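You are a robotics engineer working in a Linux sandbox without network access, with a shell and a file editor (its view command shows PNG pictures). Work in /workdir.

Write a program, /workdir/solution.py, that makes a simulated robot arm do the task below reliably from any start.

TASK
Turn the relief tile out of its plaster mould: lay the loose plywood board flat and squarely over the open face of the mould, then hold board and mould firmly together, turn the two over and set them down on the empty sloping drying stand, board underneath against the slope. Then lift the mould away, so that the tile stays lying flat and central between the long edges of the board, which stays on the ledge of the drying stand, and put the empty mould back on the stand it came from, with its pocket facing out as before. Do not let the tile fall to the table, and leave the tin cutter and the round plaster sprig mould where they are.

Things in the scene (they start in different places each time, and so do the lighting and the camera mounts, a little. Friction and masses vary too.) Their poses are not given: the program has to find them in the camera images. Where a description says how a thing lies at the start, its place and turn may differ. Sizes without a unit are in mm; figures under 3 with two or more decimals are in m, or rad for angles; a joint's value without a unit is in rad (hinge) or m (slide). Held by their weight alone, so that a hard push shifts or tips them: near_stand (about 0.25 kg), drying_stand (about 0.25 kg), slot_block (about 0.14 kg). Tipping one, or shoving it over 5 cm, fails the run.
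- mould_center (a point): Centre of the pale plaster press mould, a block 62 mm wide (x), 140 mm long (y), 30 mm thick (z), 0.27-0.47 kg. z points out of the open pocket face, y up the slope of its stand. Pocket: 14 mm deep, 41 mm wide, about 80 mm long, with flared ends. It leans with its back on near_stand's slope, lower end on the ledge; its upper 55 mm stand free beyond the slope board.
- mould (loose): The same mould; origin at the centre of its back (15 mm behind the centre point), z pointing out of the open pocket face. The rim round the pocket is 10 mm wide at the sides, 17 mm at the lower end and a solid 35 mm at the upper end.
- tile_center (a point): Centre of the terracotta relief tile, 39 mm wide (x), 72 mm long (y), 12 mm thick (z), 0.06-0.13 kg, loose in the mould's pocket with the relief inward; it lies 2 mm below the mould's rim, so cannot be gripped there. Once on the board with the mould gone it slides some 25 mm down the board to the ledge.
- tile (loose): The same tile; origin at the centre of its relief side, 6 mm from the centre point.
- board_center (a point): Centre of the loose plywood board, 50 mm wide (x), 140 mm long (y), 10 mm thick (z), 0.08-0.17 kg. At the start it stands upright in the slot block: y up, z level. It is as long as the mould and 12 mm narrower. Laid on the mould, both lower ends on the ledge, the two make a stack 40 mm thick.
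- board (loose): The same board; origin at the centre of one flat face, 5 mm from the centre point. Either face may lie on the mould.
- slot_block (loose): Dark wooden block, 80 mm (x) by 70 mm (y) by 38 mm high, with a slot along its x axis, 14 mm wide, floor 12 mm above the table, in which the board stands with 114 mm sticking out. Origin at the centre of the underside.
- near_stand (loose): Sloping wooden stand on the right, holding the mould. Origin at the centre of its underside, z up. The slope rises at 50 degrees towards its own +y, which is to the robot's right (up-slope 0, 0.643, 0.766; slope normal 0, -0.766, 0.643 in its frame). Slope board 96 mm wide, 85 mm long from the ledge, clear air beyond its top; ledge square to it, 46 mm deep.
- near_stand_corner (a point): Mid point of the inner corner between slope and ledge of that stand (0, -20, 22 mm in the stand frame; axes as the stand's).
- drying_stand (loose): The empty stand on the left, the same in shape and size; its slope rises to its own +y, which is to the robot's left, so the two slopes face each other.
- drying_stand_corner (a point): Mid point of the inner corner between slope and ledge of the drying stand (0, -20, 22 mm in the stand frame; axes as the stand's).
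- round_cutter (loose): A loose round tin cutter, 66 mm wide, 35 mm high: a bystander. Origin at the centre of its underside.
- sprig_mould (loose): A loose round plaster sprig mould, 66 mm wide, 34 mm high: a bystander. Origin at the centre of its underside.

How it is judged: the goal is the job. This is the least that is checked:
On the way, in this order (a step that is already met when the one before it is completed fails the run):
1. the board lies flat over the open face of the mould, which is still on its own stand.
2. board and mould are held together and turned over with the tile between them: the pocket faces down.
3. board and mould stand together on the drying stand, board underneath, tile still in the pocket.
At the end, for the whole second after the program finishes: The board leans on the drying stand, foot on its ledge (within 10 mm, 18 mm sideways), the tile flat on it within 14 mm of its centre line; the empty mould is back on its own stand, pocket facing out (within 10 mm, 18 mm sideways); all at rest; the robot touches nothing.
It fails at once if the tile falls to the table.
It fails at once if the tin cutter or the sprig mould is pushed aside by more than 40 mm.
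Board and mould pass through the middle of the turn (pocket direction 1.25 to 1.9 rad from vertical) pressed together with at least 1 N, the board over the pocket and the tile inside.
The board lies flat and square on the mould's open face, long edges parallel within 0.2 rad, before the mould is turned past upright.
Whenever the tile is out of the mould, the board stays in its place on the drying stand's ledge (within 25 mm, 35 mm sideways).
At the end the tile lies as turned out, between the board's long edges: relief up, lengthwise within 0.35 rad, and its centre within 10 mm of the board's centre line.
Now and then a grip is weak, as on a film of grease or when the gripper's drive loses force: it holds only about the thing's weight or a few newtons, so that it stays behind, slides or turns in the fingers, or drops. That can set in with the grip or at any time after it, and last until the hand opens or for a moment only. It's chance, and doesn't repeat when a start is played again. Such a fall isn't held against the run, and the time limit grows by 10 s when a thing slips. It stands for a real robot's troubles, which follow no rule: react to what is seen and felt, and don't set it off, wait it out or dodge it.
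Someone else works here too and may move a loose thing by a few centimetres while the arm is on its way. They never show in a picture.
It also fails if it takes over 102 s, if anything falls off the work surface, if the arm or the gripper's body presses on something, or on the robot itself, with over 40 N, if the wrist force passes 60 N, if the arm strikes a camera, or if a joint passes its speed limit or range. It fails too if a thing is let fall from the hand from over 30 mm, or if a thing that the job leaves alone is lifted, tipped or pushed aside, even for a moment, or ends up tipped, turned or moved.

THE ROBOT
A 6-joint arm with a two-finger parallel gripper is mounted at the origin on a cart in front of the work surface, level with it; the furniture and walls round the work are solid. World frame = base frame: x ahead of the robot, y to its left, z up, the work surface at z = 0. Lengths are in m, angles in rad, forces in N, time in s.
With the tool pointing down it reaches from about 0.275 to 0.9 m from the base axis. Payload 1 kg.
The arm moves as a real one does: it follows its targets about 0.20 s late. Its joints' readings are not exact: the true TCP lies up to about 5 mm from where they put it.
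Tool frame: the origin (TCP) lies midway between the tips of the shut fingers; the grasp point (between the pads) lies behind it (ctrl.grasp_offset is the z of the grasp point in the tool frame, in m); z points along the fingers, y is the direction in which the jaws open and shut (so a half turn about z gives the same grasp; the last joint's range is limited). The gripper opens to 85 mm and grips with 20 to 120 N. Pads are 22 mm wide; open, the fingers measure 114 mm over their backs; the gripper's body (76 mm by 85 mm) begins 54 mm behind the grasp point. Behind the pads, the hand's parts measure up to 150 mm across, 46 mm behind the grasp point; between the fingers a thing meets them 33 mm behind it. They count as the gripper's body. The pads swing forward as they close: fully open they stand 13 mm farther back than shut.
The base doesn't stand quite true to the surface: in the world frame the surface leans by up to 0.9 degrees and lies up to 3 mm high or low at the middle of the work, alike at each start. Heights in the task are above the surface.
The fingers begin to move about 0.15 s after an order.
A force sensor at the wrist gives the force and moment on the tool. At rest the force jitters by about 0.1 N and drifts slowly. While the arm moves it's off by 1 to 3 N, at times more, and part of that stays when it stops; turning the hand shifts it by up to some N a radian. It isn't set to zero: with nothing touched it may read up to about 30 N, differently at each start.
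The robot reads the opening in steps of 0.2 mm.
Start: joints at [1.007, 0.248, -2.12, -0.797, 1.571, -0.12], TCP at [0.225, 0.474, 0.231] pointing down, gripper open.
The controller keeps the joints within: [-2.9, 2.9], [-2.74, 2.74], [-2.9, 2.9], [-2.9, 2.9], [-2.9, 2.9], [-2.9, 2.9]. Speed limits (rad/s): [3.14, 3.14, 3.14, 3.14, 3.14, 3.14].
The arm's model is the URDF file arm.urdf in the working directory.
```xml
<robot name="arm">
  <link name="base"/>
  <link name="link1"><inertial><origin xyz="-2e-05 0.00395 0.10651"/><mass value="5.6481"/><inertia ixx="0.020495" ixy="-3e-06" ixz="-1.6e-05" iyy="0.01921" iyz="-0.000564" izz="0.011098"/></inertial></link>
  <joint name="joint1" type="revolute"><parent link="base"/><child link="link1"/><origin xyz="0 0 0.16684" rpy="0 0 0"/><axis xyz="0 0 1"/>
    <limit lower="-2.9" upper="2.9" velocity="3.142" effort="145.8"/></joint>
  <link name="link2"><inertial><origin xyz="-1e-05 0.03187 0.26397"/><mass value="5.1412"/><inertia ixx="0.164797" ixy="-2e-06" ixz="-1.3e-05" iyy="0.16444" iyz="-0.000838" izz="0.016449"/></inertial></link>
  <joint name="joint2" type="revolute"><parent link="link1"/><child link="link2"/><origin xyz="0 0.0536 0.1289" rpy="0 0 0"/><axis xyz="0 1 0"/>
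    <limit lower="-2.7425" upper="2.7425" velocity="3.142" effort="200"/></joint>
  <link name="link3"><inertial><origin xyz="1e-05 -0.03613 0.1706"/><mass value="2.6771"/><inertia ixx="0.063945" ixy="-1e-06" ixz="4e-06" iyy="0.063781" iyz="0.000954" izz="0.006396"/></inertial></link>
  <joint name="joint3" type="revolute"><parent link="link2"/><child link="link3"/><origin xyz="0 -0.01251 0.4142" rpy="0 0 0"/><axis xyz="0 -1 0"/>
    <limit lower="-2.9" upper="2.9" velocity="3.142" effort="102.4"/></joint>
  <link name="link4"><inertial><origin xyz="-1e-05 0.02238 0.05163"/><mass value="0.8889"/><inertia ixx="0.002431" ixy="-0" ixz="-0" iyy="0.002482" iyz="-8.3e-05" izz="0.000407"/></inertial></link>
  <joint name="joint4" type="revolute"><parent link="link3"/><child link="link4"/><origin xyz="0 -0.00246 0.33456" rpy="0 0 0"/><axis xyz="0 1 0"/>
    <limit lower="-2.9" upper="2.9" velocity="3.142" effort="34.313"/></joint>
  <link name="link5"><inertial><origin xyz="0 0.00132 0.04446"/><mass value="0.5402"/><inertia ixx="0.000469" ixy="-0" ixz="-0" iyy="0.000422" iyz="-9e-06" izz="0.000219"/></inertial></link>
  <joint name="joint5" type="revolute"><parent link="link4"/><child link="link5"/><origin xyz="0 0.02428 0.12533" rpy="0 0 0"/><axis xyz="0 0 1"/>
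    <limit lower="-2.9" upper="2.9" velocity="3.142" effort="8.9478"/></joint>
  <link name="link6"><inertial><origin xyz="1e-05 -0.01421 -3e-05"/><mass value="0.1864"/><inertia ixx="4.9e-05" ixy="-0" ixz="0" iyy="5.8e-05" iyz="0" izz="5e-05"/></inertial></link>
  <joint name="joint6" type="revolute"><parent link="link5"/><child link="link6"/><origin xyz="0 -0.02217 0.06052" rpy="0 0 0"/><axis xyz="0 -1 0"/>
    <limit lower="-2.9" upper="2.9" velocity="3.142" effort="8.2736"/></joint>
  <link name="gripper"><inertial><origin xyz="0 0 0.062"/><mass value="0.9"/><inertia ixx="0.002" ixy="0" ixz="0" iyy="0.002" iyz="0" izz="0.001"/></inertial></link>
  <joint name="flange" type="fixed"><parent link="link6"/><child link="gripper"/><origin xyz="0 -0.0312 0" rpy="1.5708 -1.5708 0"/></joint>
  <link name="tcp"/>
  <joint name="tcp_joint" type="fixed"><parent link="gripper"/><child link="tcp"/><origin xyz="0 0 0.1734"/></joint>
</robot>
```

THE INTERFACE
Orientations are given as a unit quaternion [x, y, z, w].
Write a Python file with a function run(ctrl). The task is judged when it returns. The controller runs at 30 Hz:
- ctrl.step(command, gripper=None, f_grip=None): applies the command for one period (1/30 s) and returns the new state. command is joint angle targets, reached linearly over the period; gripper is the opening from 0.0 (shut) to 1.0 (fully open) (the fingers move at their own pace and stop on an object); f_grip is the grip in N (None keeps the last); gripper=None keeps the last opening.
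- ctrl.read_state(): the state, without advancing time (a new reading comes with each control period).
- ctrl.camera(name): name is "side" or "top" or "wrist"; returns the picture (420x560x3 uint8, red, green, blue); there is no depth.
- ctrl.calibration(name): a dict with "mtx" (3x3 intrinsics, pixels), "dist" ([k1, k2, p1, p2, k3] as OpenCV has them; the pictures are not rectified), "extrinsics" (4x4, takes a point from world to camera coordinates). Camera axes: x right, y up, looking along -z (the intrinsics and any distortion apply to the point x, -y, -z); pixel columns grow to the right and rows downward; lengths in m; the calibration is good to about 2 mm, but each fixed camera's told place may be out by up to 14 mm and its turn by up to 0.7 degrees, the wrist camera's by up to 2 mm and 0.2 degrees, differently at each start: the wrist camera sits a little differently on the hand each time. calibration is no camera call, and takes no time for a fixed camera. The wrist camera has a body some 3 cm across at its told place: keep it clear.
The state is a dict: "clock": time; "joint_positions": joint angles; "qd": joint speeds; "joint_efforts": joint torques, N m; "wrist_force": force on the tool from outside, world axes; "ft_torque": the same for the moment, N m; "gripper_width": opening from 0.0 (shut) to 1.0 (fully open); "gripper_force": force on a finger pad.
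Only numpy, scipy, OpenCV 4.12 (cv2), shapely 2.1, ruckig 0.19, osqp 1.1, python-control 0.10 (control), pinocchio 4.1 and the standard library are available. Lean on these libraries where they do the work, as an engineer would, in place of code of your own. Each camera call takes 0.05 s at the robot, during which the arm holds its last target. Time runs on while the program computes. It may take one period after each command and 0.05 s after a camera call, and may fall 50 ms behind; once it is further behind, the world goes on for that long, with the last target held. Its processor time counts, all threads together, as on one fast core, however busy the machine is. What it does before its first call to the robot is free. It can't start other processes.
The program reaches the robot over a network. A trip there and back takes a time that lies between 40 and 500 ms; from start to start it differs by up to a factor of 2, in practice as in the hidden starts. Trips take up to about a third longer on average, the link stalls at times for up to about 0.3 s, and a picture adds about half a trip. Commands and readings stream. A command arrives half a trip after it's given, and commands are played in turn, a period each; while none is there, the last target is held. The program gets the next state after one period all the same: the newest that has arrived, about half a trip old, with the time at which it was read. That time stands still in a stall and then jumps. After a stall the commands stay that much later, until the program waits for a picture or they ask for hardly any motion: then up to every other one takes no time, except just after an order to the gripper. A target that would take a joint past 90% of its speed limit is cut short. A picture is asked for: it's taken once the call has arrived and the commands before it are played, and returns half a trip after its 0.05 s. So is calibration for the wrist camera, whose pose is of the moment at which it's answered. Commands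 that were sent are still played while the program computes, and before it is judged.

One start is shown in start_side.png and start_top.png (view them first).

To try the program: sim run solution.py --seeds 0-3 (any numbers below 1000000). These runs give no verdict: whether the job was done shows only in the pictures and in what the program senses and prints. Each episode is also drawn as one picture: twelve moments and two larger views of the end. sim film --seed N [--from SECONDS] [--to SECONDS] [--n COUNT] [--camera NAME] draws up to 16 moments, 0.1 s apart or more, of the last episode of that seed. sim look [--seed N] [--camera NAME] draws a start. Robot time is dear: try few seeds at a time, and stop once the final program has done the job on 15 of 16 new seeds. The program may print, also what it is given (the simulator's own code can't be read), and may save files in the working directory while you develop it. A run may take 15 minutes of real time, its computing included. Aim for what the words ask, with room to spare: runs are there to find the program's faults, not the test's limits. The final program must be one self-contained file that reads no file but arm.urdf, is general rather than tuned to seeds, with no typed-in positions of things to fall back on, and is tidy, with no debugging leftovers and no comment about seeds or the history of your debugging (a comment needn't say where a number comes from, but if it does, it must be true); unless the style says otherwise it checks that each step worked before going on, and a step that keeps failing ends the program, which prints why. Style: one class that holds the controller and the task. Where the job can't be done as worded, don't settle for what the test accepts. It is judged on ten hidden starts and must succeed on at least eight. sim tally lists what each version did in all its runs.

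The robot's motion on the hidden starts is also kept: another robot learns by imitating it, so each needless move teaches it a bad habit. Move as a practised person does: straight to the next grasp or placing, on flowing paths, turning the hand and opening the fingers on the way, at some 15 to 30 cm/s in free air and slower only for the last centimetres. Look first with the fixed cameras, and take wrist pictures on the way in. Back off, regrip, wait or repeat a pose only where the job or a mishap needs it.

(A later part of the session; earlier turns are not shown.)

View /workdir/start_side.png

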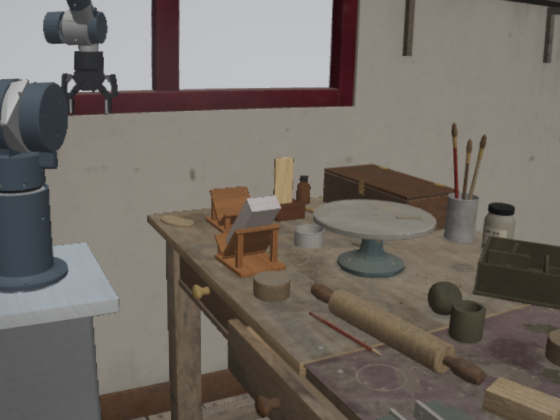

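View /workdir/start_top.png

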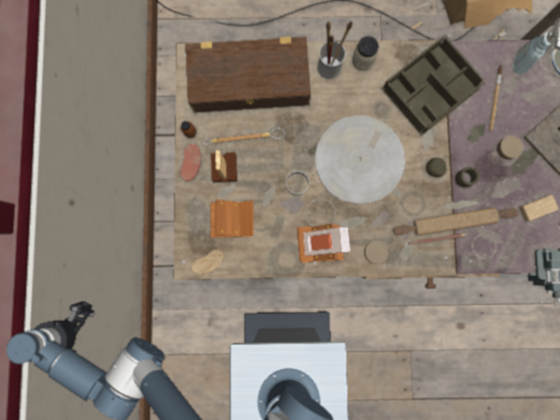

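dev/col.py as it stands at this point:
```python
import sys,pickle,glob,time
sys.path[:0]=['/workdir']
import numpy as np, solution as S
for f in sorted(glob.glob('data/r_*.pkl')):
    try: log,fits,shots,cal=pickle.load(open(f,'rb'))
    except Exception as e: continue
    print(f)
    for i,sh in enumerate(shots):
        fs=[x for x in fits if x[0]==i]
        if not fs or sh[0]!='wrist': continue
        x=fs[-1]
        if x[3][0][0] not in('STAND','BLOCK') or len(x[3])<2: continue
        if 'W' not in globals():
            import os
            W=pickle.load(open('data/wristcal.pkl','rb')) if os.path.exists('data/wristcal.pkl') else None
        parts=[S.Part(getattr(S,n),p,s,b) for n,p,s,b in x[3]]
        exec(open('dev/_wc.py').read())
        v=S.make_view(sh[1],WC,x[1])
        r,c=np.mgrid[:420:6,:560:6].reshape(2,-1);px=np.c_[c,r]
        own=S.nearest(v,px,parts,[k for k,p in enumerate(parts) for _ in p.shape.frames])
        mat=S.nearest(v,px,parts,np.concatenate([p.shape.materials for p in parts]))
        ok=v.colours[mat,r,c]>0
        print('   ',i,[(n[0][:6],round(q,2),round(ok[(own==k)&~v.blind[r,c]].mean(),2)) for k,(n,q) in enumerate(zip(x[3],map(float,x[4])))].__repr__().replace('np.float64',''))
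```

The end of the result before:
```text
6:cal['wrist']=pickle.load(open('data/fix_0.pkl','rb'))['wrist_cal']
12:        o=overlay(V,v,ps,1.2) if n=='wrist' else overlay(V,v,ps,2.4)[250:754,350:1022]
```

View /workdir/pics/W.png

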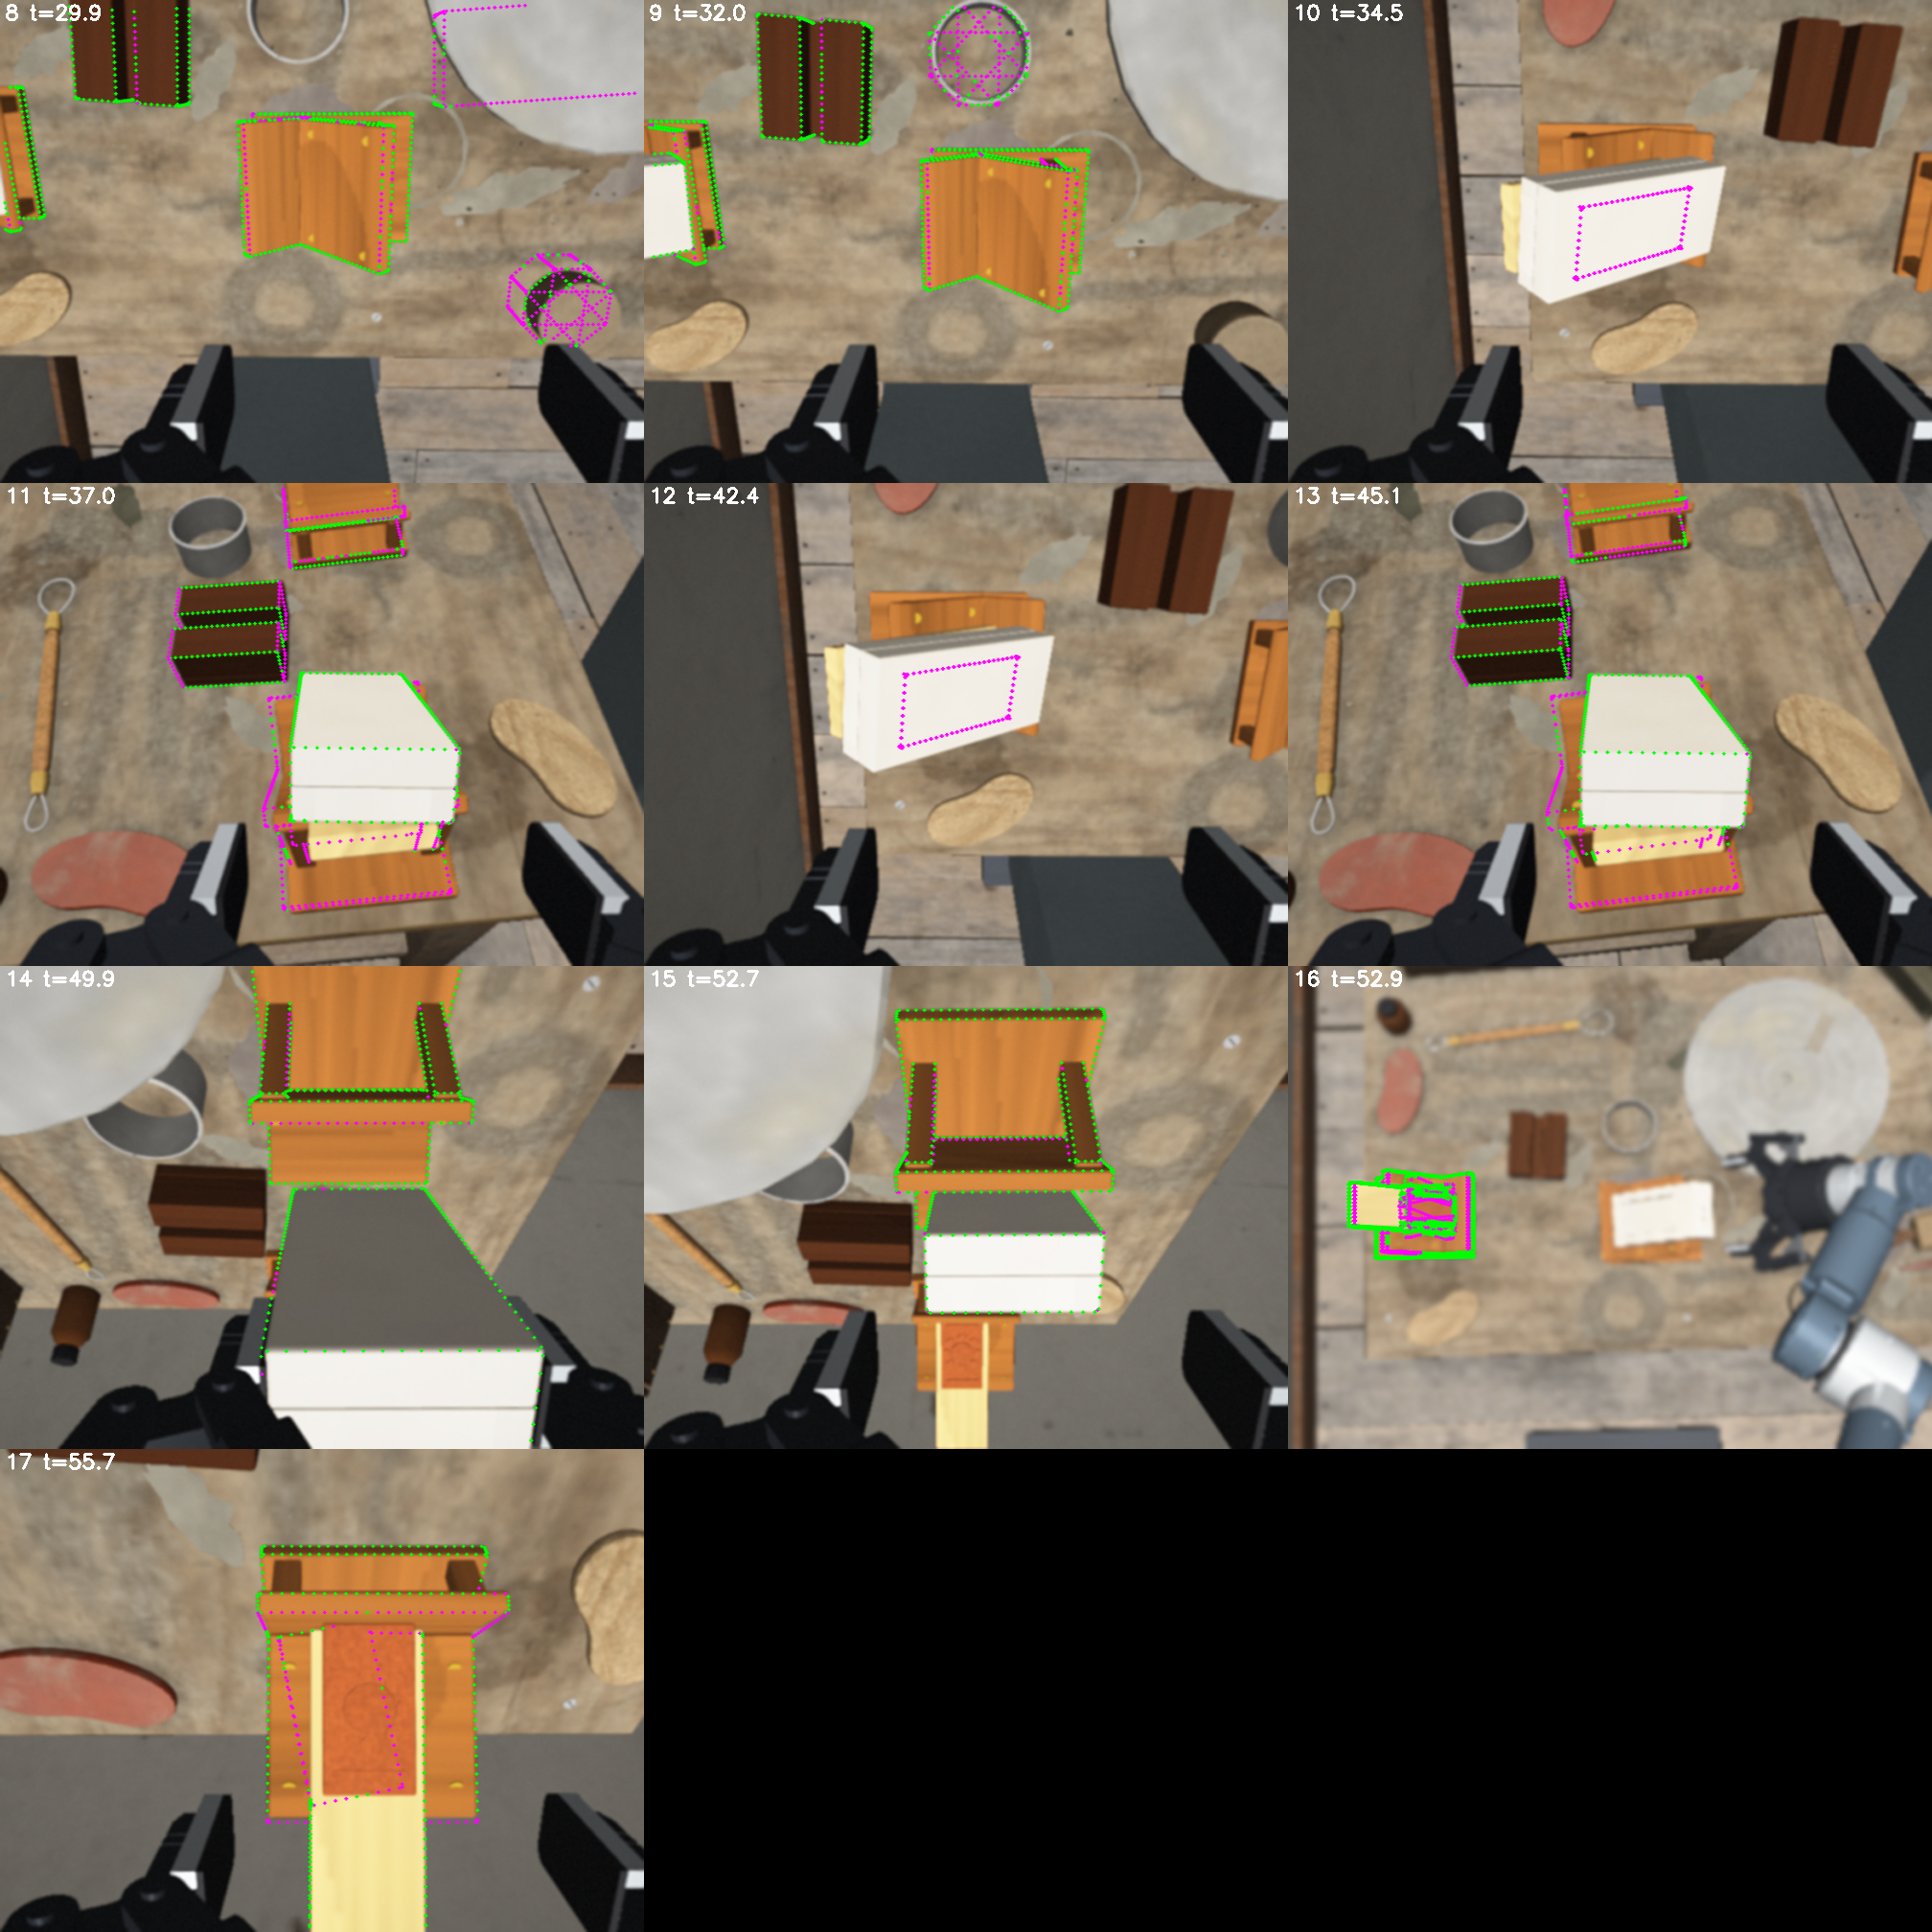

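```bash
cd /workdir && echo "WC=pickle.load(open('data/fix_0.pkl','rb'))['wrist_cal']" > dev/_wc.py && python dev/col.py 2>/dev/null | awk '{print}' | head -150; cat > dev/weak.py <<'E'
import sys,pickle,glob
sys.path[:0]=['/workdir']
import numpy as np, solution as S, pinocchio as pin
m=pin.buildModelFromUrdf('arm.urdf');d=m.createData()
def fk(q): pin.framesForwardKinematics(m,d,q);return d.oMf[m.getFrameId('tcp')].translation.copy()
for f in sorted(glob.glob('data/r_*.pkl')):
    try: log,fits,shots,cal=pickle.load(open(f,'rb'))
    except Exception: continue
    F=None;on=False;out=[]
    for q,g,fg,st in log:
        if g==0 and fg and fg>30: F=fg;on=False;q0=q;lo=9;rep=False
        elif g is not None and g>0 and F:
            out.append('min %.2f'%lo);F=None
        if F:
            r=st['gripper_force']/F
            if r>.7 and not on: on=True;t0=st['clock']
            if on: lo=min(lo,r)
            if on and r<.5 and not rep: rep=True;out.append('WEAK +%.2fs %.1fmm'%(st['clock']-t0,1000*np.linalg.norm(fk(q)-fk(q0))))
    print(f,out)
E
python dev/weak.py
```

```text
data/r_1308710.pkl
    1 [('BLOCK', 1.0, (0.95)), ('BOARD', 0.97, (0.99))]
    2 [('STAND', 0.95, (0.98)), ('FULL_M', 1.0, (0.95)), ('BOARD', 0.99, (0.94))]
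    3 [('STAND', 0.86, (0.91)), ('MOULD', 0.98, (0.65)), ('BOARD', 1.0, (0.93))]
    4 [('STAND', 0.94, (0.96)), ('MOULD', 0.93, (0.81)), ('BOARD', 1.0, (0.91))]
    5 [('STAND', 0.95, (0.71)), ('MOULD', 1.0, (0.95))]
    6 [('STAND', 0.96, (0.98)), ('MOULD', 1.0, (0.78))]
    7 [('STAND', 0.79, (0.88)), ('MOULD', 0.98, (0.63))]
data/r_1312753.pkl
    1 [('BLOCK', 0.92, (0.98)), ('BOARD', 0.93, (0.67))]
    2 [('STAND', 0.98, (0.97)), ('FULL_M', 1.0, (0.99)), ('BOARD', 0.99, (0.78))]
    3 [('STAND', 0.93, (0.92)), ('MOULD', 0.8, (0.65)), ('BOARD', 1.0, (0.5))]
    4 [('STAND', 0.96, (0.96)), ('MOULD', 0.89, (0.79)), ('BOARD', 0.97, (0.49))]
    5 [('STAND', 0.94, (0.88)), ('MOULD', 1.0, (0.98))]
    8 [('STAND', 0.94, (0.99)), ('MOULD', 0.99, (0.44))]
    9 [('STAND', 0.94, (0.99)), ('MOULD', 0.95, (0.69))]
data/r_1317210.pkl
    1 [('BLOCK', 0.94, (0.95)), ('BOARD', 0.98, (0.93))]
    2 [('STAND', 0.92, (0.94)), ('FULL_M', 0.99, (1.0)), ('BOARD', 0.95, (0.98))]
    3 [('STAND', 0.85, (0.89)), ('MOULD', 0.92, (0.97)), ('BOARD', 1.0, (0.91))]
    4 [('STAND', 0.96, (0.96)), ('MOULD', 0.98, (0.99)), ('BOARD', 1.0, (0.94))]
    5 [('STAND', 0.92, (0.83)), ('MOULD', 1.0, (0.98))]
    6 [('STAND', 0.95, (0.99)), ('MOULD', 0.43, (0.75))]
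    7 [('STAND', 0.87, (0.93)), ('MOULD', 0.78, (0.0))]
    9 [('STAND', 0.75, (0.67)), ('BOARD', 0.0, (0.0)), ('TILE', 0.08, (0.01))]
    10 [('STAND', 0.75, (0.67)), ('BOARD', 0.0, (0.0)), ('TILE', 0.08, (0.01))]
    11 [('STAND', 0.75, (0.67)), ('BOARD', 0.0, (0.0)), ('TILE', 0.08, (0.01))]
    12 [('STAND', 0.75, (0.67)), ('BOARD', 0.0, (0.0)), ('TILE', 0.08, (0.01))]
data/r_1323810.pkl
    1 [('BLOCK', 0.92, (0.96)), ('BOARD', 0.96, (0.97))]
    2 [('STAND', 0.95, (0.82)), ('FULL_M', 1.0, (0.98)), ('BOARD', 0.99, (0.96))]
    3 [('STAND', 0.85, (0.89)), ('MOULD', 1.0, (0.64)), ('BOARD', 1.0, (0.96))]
    4 [('STAND', 0.92, (0.96)), ('MOULD', 0.9, (0.98)), ('BOARD', 0.99, (0.72))]
    5 [('STAND', 0.77, (0.77)), ('MOULD', 0.99, (0.98))]
    6 [('STAND', 0.95, (0.95)), ('MOULD', 0.98, (0.51))]
    7 [('STAND', 0.67, (0.77)), ('MOULD', 0.97, (0.76))]
data/r_1330329.pkl
    1 [('BLOCK', 0.93, (0.97)), ('BOARD', 0.95, (0.77))]
    2 [('STAND', 0.65, (0.97)), ('FULL_M', 1.0, (1.0)), ('BOARD', 0.94, (0.94))]
    3 [('STAND', 0.87, (0.95)), ('MOULD', 0.77, (0.96)), ('BOARD', 1.0, (0.97))]
    4 [('STAND', 0.96, (0.98)), ('MOULD', 0.95, (0.97)), ('BOARD', 0.97, (0.99))]
    5 [('STAND', 0.95, (0.82)), ('MOULD', 1.0, (0.98))]
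    6 [('STAND', 0.94, (0.98)), ('MOULD', 1.0, (0.91))]
    7 [('STAND', 0.94, (0.97)), ('MOULD', 0.97, (0.99))]
data/r_1331520.pkl
    1 [('BLOCK', 0.98, (0.98)), ('BOARD', 0.84, (0.88))]
    5 [('STAND', 0.98, (0.72)), ('FULL_M', 0.8, (0.91)), ('BOARD', 0.96, (0.99))]
    8 [('STAND', 0.89, (0.81)), ('FULL_M', 0.97, (0.9)), ('BOARD', 0.99, (0.92))]
    9 [('STAND', 0.97, (0.93)), ('MOULD', 0.95, (0.97)), ('BOARD', 0.94, (0.9))]
    10 [('STAND', 0.97, (0.96)), ('MOULD', 0.94, (0.97)), ('BOARD', 0.98, (0.98))]
    11 [('STAND', 0.94, (0.91)), ('MOULD', 1.0, (0.98))]
    12 [('STAND', 0.94, (0.98)), ('MOULD', 1.0, (0.99))]
    13 [('STAND', 0.92, (0.95)), ('MOULD', 0.98, (0.97))]
data/r_1333662.pkl
    1 [('BLOCK', 1.0, (0.93)), ('BOARD', 0.94, (0.88))]
    2 [('STAND', 0.93, (0.94)), ('FULL_M', 1.0, (1.0)), ('BOARD', 0.98, (0.9))]
    3 [('STAND', 0.81, (0.93)), ('MOULD', 0.97, (0.97)), ('BOARD', 1.0, (0.56))]
    4 [('STAND', 0.96, (0.96)), ('MOULD', 0.97, (0.98)), ('BOARD', 1.0, (0.54))]
    5 [('STAND', 0.91, (0.76)), ('MOULD', 1.0, (0.98))]
    6 [('STAND', 0.88, (0.98)), ('MOULD', 1.0, (0.99))]
    7 [('STAND', 0.94, (0.95)), ('MOULD', 0.99, (0.99))]
data/r_1334220.pkl
    1 [('BLOCK', 0.83, (0.95)), ('BOARD', 0.98, (0.69))]
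    4 [('STAND', 0.94, (0.92)), ('FULL_M', 1.0, (1.0)), ('BOARD', 0.99, (0.78))]
    5 [('STAND', 0.73, (0.92)), ('MOULD', 0.76, (0.61)), ('BOARD', 1.0, (0.97))]
    6 [('STAND', 0.93, (0.96)), ('MOULD', 1.0, (0.98)), ('BOARD', 1.0, (0.7))]
    7 [('STAND', 0.77, (0.85)), ('MOULD', 1.0, (0.98))]
    8 [('STAND', 0.97, (0.99)), ('MOULD', 1.0, (0.41))]
    9 [('STAND', 0.84, (0.99)), ('MOULD', 0.96, (0.64))]
data/r_1334689.pkl
    1 [('BLOCK', 0.99, (0.88)), ('BOARD', 0.97, (0.82))]
    2 [('STAND', 0.92, (0.95)), ('FULL_M', 0.95, (0.97)), ('BOARD', 0.98, (0.94))]
    3 [('STAND', 0.89, (0.89)), ('MOULD', 0.89, (0.63)), ('BOARD', 1.0, (0.88))]
    4 [('STAND', 0.92, (0.94)), ('MOULD', 0.93, (0.6)), ('BOARD', 0.99, (0.82))]
    5 [('STAND', 0.94, (0.86)), ('MOULD', 1.0, (0.99))]
    6 [('STAND', 0.94, (0.96)), ('MOULD', 1.0, (0.37))]
    7 [('STAND', 0.91, (0.96)), ('MOULD', 0.97, (0.68))]
data/r_1341176.pkl
    1 [('BLOCK', 0.98, (0.94)), ('BOARD', 0.92, (0.58))]
    2 [('STAND', 0.92, (0.95)), ('FULL_M', 1.0, (0.93)), ('BOARD', 0.94, (0.76))]
    3 [('STAND', 0.95, (0.95)), ('MOULD', 0.96, (0.98)), ('BOARD', 1.0, (0.4))]
    4 [('STAND', 0.95, (0.97)), ('MOULD', 0.94, (0.98)), ('BOARD', 0.99, (0.53))]
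    5 [('STAND', 0.92, (0.93)), ('MOULD', 1.0, (0.98))]
    6 [('STAND', 0.95, (0.98)), ('MOULD', 0.52, (0.61))]
    7 [('STAND', 0.25, (0.55)), ('MOULD', 0.35, (0.88))]
    14 [('STAND', 0.92, (0.97)), ('MOULD', 0.98, (0.99))]
    15 [('STAND', 0.94, (0.97)), ('MOULD', 0.97, (0.99))]
    17 [('STAND', 0.77, (0.91)), ('BOARD', 0.91, (0.08)), ('TILE', 0.2, (0.84))]
    18 [('STAND', 0.77, (0.89)), ('BOARD', 0.9, (0.13)), ('TILE', 0.19, (0.83))]
data/r_1342123.pkl
    1 [('BLOCK', 0.98, (0.98)), ('BOARD', 0.97, (0.66))]
    2 [('STAND', 0.86, (0.97)), ('FULL_M', 0.98, (0.98)), ('BOARD', 0.94, (0.93))]
    3 [('STAND', 0.89, (0.93)), ('MOULD', 0.76, (0.86)), ('BOARD', 1.0, (0.86))]
    4 [('STAND', 0.89, (0.97)), ('MOULD', 0.91, (0.6)), ('BOARD', 1.0, (0.95))]
    5 [('STAND', 0.78, (0.88)), ('MOULD', 1.0, (0.98))]
    6 [('STAND', 0.93, (0.99)), ('MOULD', 0.99, (0.99))]
    7 [('STAND', 0.87, (0.98)), ('MOULD', 0.99, (0.94))]
data/r_1344934.pkl
    1 [('BLOCK', 0.98, (0.97)), ('BOARD', 0.95, (0.71))]
    7 [('STAND', 0.9, (0.83)), ('FULL_M', 0.99, (0.85)), ('BOARD', 0.96, (0.75))]
    8 [('STAND', 0.98, (0.94)), ('MOULD', 0.83, (0.77)), ('BOARD', 1.0, (0.37))]
    9 [('STAND', 0.97, (0.97)), ('MOULD', 0.94, (0.6)), ('BOARD', 1.0, (0.99))]
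    10 [('STAND', 0.93, (0.89)), ('MOULD', 1.0, (0.99))]
    11 [('STAND', 0.97, (0.98)), ('MOULD', 0.98, (0.4))]
    12 [('STAND', 0.95, (0.94)), ('MOULD', 0.95, (0.67))]
data/r_1348246.pkl
    1 [('BLOCK', 0.99, (0.94)), ('BOARD', 0.92, (0.7))]
    2 [('STAND', 0.94, (0.95)), ('FULL_M', 1.0, (1.0)), ('BOARD', 0.87, (0.75))]
    3 [('STAND', 0.93, (0.95)), ('MOULD', 0.96, (0.61)), ('BOARD', 1.0, (0.46))]
    4 [('STAND', 0.95, (0.95)), ('MOULD', 0.97, (0.68)), ('BOARD', 1.0, (0.77))]
    5 [('STAND', 0.92, (0.9)), ('MOULD', 1.0, (0.99))]
    6 [('STAND', 0.96, (0.99)), ('MOULD', 0.91, (0.43))]
    7 [('STAND', 0.95, (0.95)), ('MOULD', 0.98, (0.89))]
data/r_1354856.pkl
    1 [('BLOCK', 0.26, (0.21)), ('BOARD', 0.21, (0.02))]
    2 [('STAND', 0.86, (0.93)), ('FULL_M', 0.96, (0.99)), ('BOARD', 0.07, (0.01))]
    3 [('STAND', 0.83, (0.95)), ('MOULD', 0.57, (0.99)), ('BOARD', 0.27, (0.01))]
    4 [('STAND', 0.86, (0.96)), ('MOULD', 0.9, (0.61)), ('BOARD', 0.54, (0.02))]
    5 [('STAND', 0.39, (0.87)), ('BOARD', 0.0, (nan)), ('MOULD', 0.94, (0.98))]
    6 [('STAND', 0.87, (0.97)), ('MOULD', 0.94, (0.99))]
    7 [('STAND', 0.83, (0.96)), ('MOULD', 0.97, (0.99))]
data/r_1356784.pkl
    1 [('BLOCK', 0.85, (0.93)), ('BOARD', 0.98, (0.62))]
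    2 [('STAND', 0.94, (0.93)), ('FULL_M', 1.0, (0.99)), ('BOARD', 0.99, (0.91))]
    3 [('STAND', 0.92, (0.95)), ('MOULD', 0.79, (0.99)), ('BOARD', 1.0, (0.9))]
    4 [('STAND', 0.85, (0.96)), ('MOULD', 0.96, (0.98)), ('BOARD', 1.0, (0.76))]
    5 [('STAND', 0.94, (0.9)), ('MOULD', 1.0, (0.97))]
    6 [('STAND', 0.97, (0.98)), ('MOULD', 1.0, (1.0))]
    7 [('STAND', 0.94, (0.98)), ('MOULD', 0.98, (0.99))]
data/r_1359910.pkl
    1 [('BLOCK', 0.96, (0.97)), ('BOARD', 0.77, (0.67))]
    2 [('STAND', 0.86, (0.95)), ('FULL_M', 1.0, (0.93)), ('BOARD', 1.0, (0.96))]
    3 [('STAND', 0.87, (0.95)), ('MOULD', 0.76, (0.97)), ('BOARD', 1.0, (0.81))]
    4 [('STAND', 0.94, (0.87)), ('MOULD', 0.96, (0.95)), ('BOARD', 0.92, (0.35))]
    5 [('STAND', 0.93, (0.96)), ('MOULD', 0.8, (0.98)), ('BOARD', 1.0, (0.78))]
    6 [('STAND', 0.93, (0.96)), ('MOULD', 0.93, (0.98)), ('BOARD', 1.0, (0.44))]
    7 [('STAND', 0.78, (0.79)), ('MOULD', 0.99, (0.97))]
    8 [('STAND', 0.92, (0.97)), ('MOULD', 0.99, (0.99))]
    9 [('STAND', 0.78, (0.98)), ('MOULD', 0.97, (0.99))]
data/r_1360653.pkl
    1 [('BLOCK', 0.98, (0.99)), ('BOARD', 0.96, (0.75))]
    2 [('STAND', 0.94, (0.91)), ('FULL_M', 1.0, (0.98)), ('BOARD', 0.99, (0.88))]
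    3 [('STAND', 0.91, (0.95)), ('MOULD', 0.93, (0.98)), ('BOARD', 0.97, (0.92))]
    4 [('STAND', 0.85, (0.97)), ('MOULD', 0.98, (0.98)), ('BOARD', 1.0, (0.88))]
    5 [('STAND', 0.94, (0.89)), ('MOULD', 1.0, (0.98))]
    9 [('STAND', 0.89, (0.97)), ('MOULD', 0.93, (1.0))]
    10 [('STAND', 0.91, (0.94)), ('MOULD', 0.98, (0.98))]
data/r_1360751.pkl
    1 [('BLOCK', 0.89, (0.98)), ('BOARD', 0.95, (0.43))]
    2 [('STAND', 0.97, (0.95)), ('FULL_M', 1.0, (0.99)), ('BOARD', 0.98, (0.79))]
data/r_1308710.pkl ['min 0.83', 'min 1.01', 'min 1.10']
data/r_1312753.pkl ['WEAK +0.27s 8.6mm', 'min 0.06', 'min 1.01', 'min 1.11', 'min 0.71']
data/r_1317210.pkl ['min 1.03', 'min 1.01', 'WEAK +0.27s 6.1mm', 'min 0.14']
data/r_1323810.pkl ['min 1.03', 'min 1.02', 'min 1.09']
data/r_1330329.pkl ['min 0.86', 'min 1.01', 'min 1.10']
data/r_1331520.pkl ['min 1.03', 'min 1.03', 'min 0.83', 'min 1.01', 'min 1.09']
data/r_1333662.pkl ['min 1.03', 'min 1.01', 'min 1.11']
data/r_1334220.pkl ['min 1.03', 'min 1.03', 'min 1.01', 'min 1.10']
data/r_1334689.pkl ['min 0.79', 'min 1.02', 'min 1.11']
data/r_1341176.pkl ['WEAK +0.26s 6.1mm', 'min 0.17', 'min 1.02', 'min 1.10', 'WEAK +0.27s 5.0mm', 'min 0.00', 'min 1.09']
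data/r_1342123.pkl ['min 1.03', 'min 1.01', 'min 1.12']
data/r_1344934.pkl ['min 1.03', 'min 1.01', 'min 1.01', 'min 1.11']
data/r_1348246.pkl ['WEAK +0.27s 6.1mm', 'min 0.19', 'min 1.01', 'min 1.10']
data/r_1354856.pkl ['min 9.00', 'min 1.00', 'min 1.08']
data/r_1356784.pkl ['min 1.03', 'min 1.01', 'min 1.11']
data/r_1359910.pkl ['min 1.03', 'min 1.02', 'min 1.01', 'min 1.09']
data/r_1360653.pkl ['min 0.66', 'min 1.01', 'min 1.09', 'min 1.08']
data/r_1360751.pkl ['min 1.03', 'min 1.01', 'min 1.09']
data/r_1362368.pkl ['min 1.03', 'min 1.01', 'min 1.09']
```

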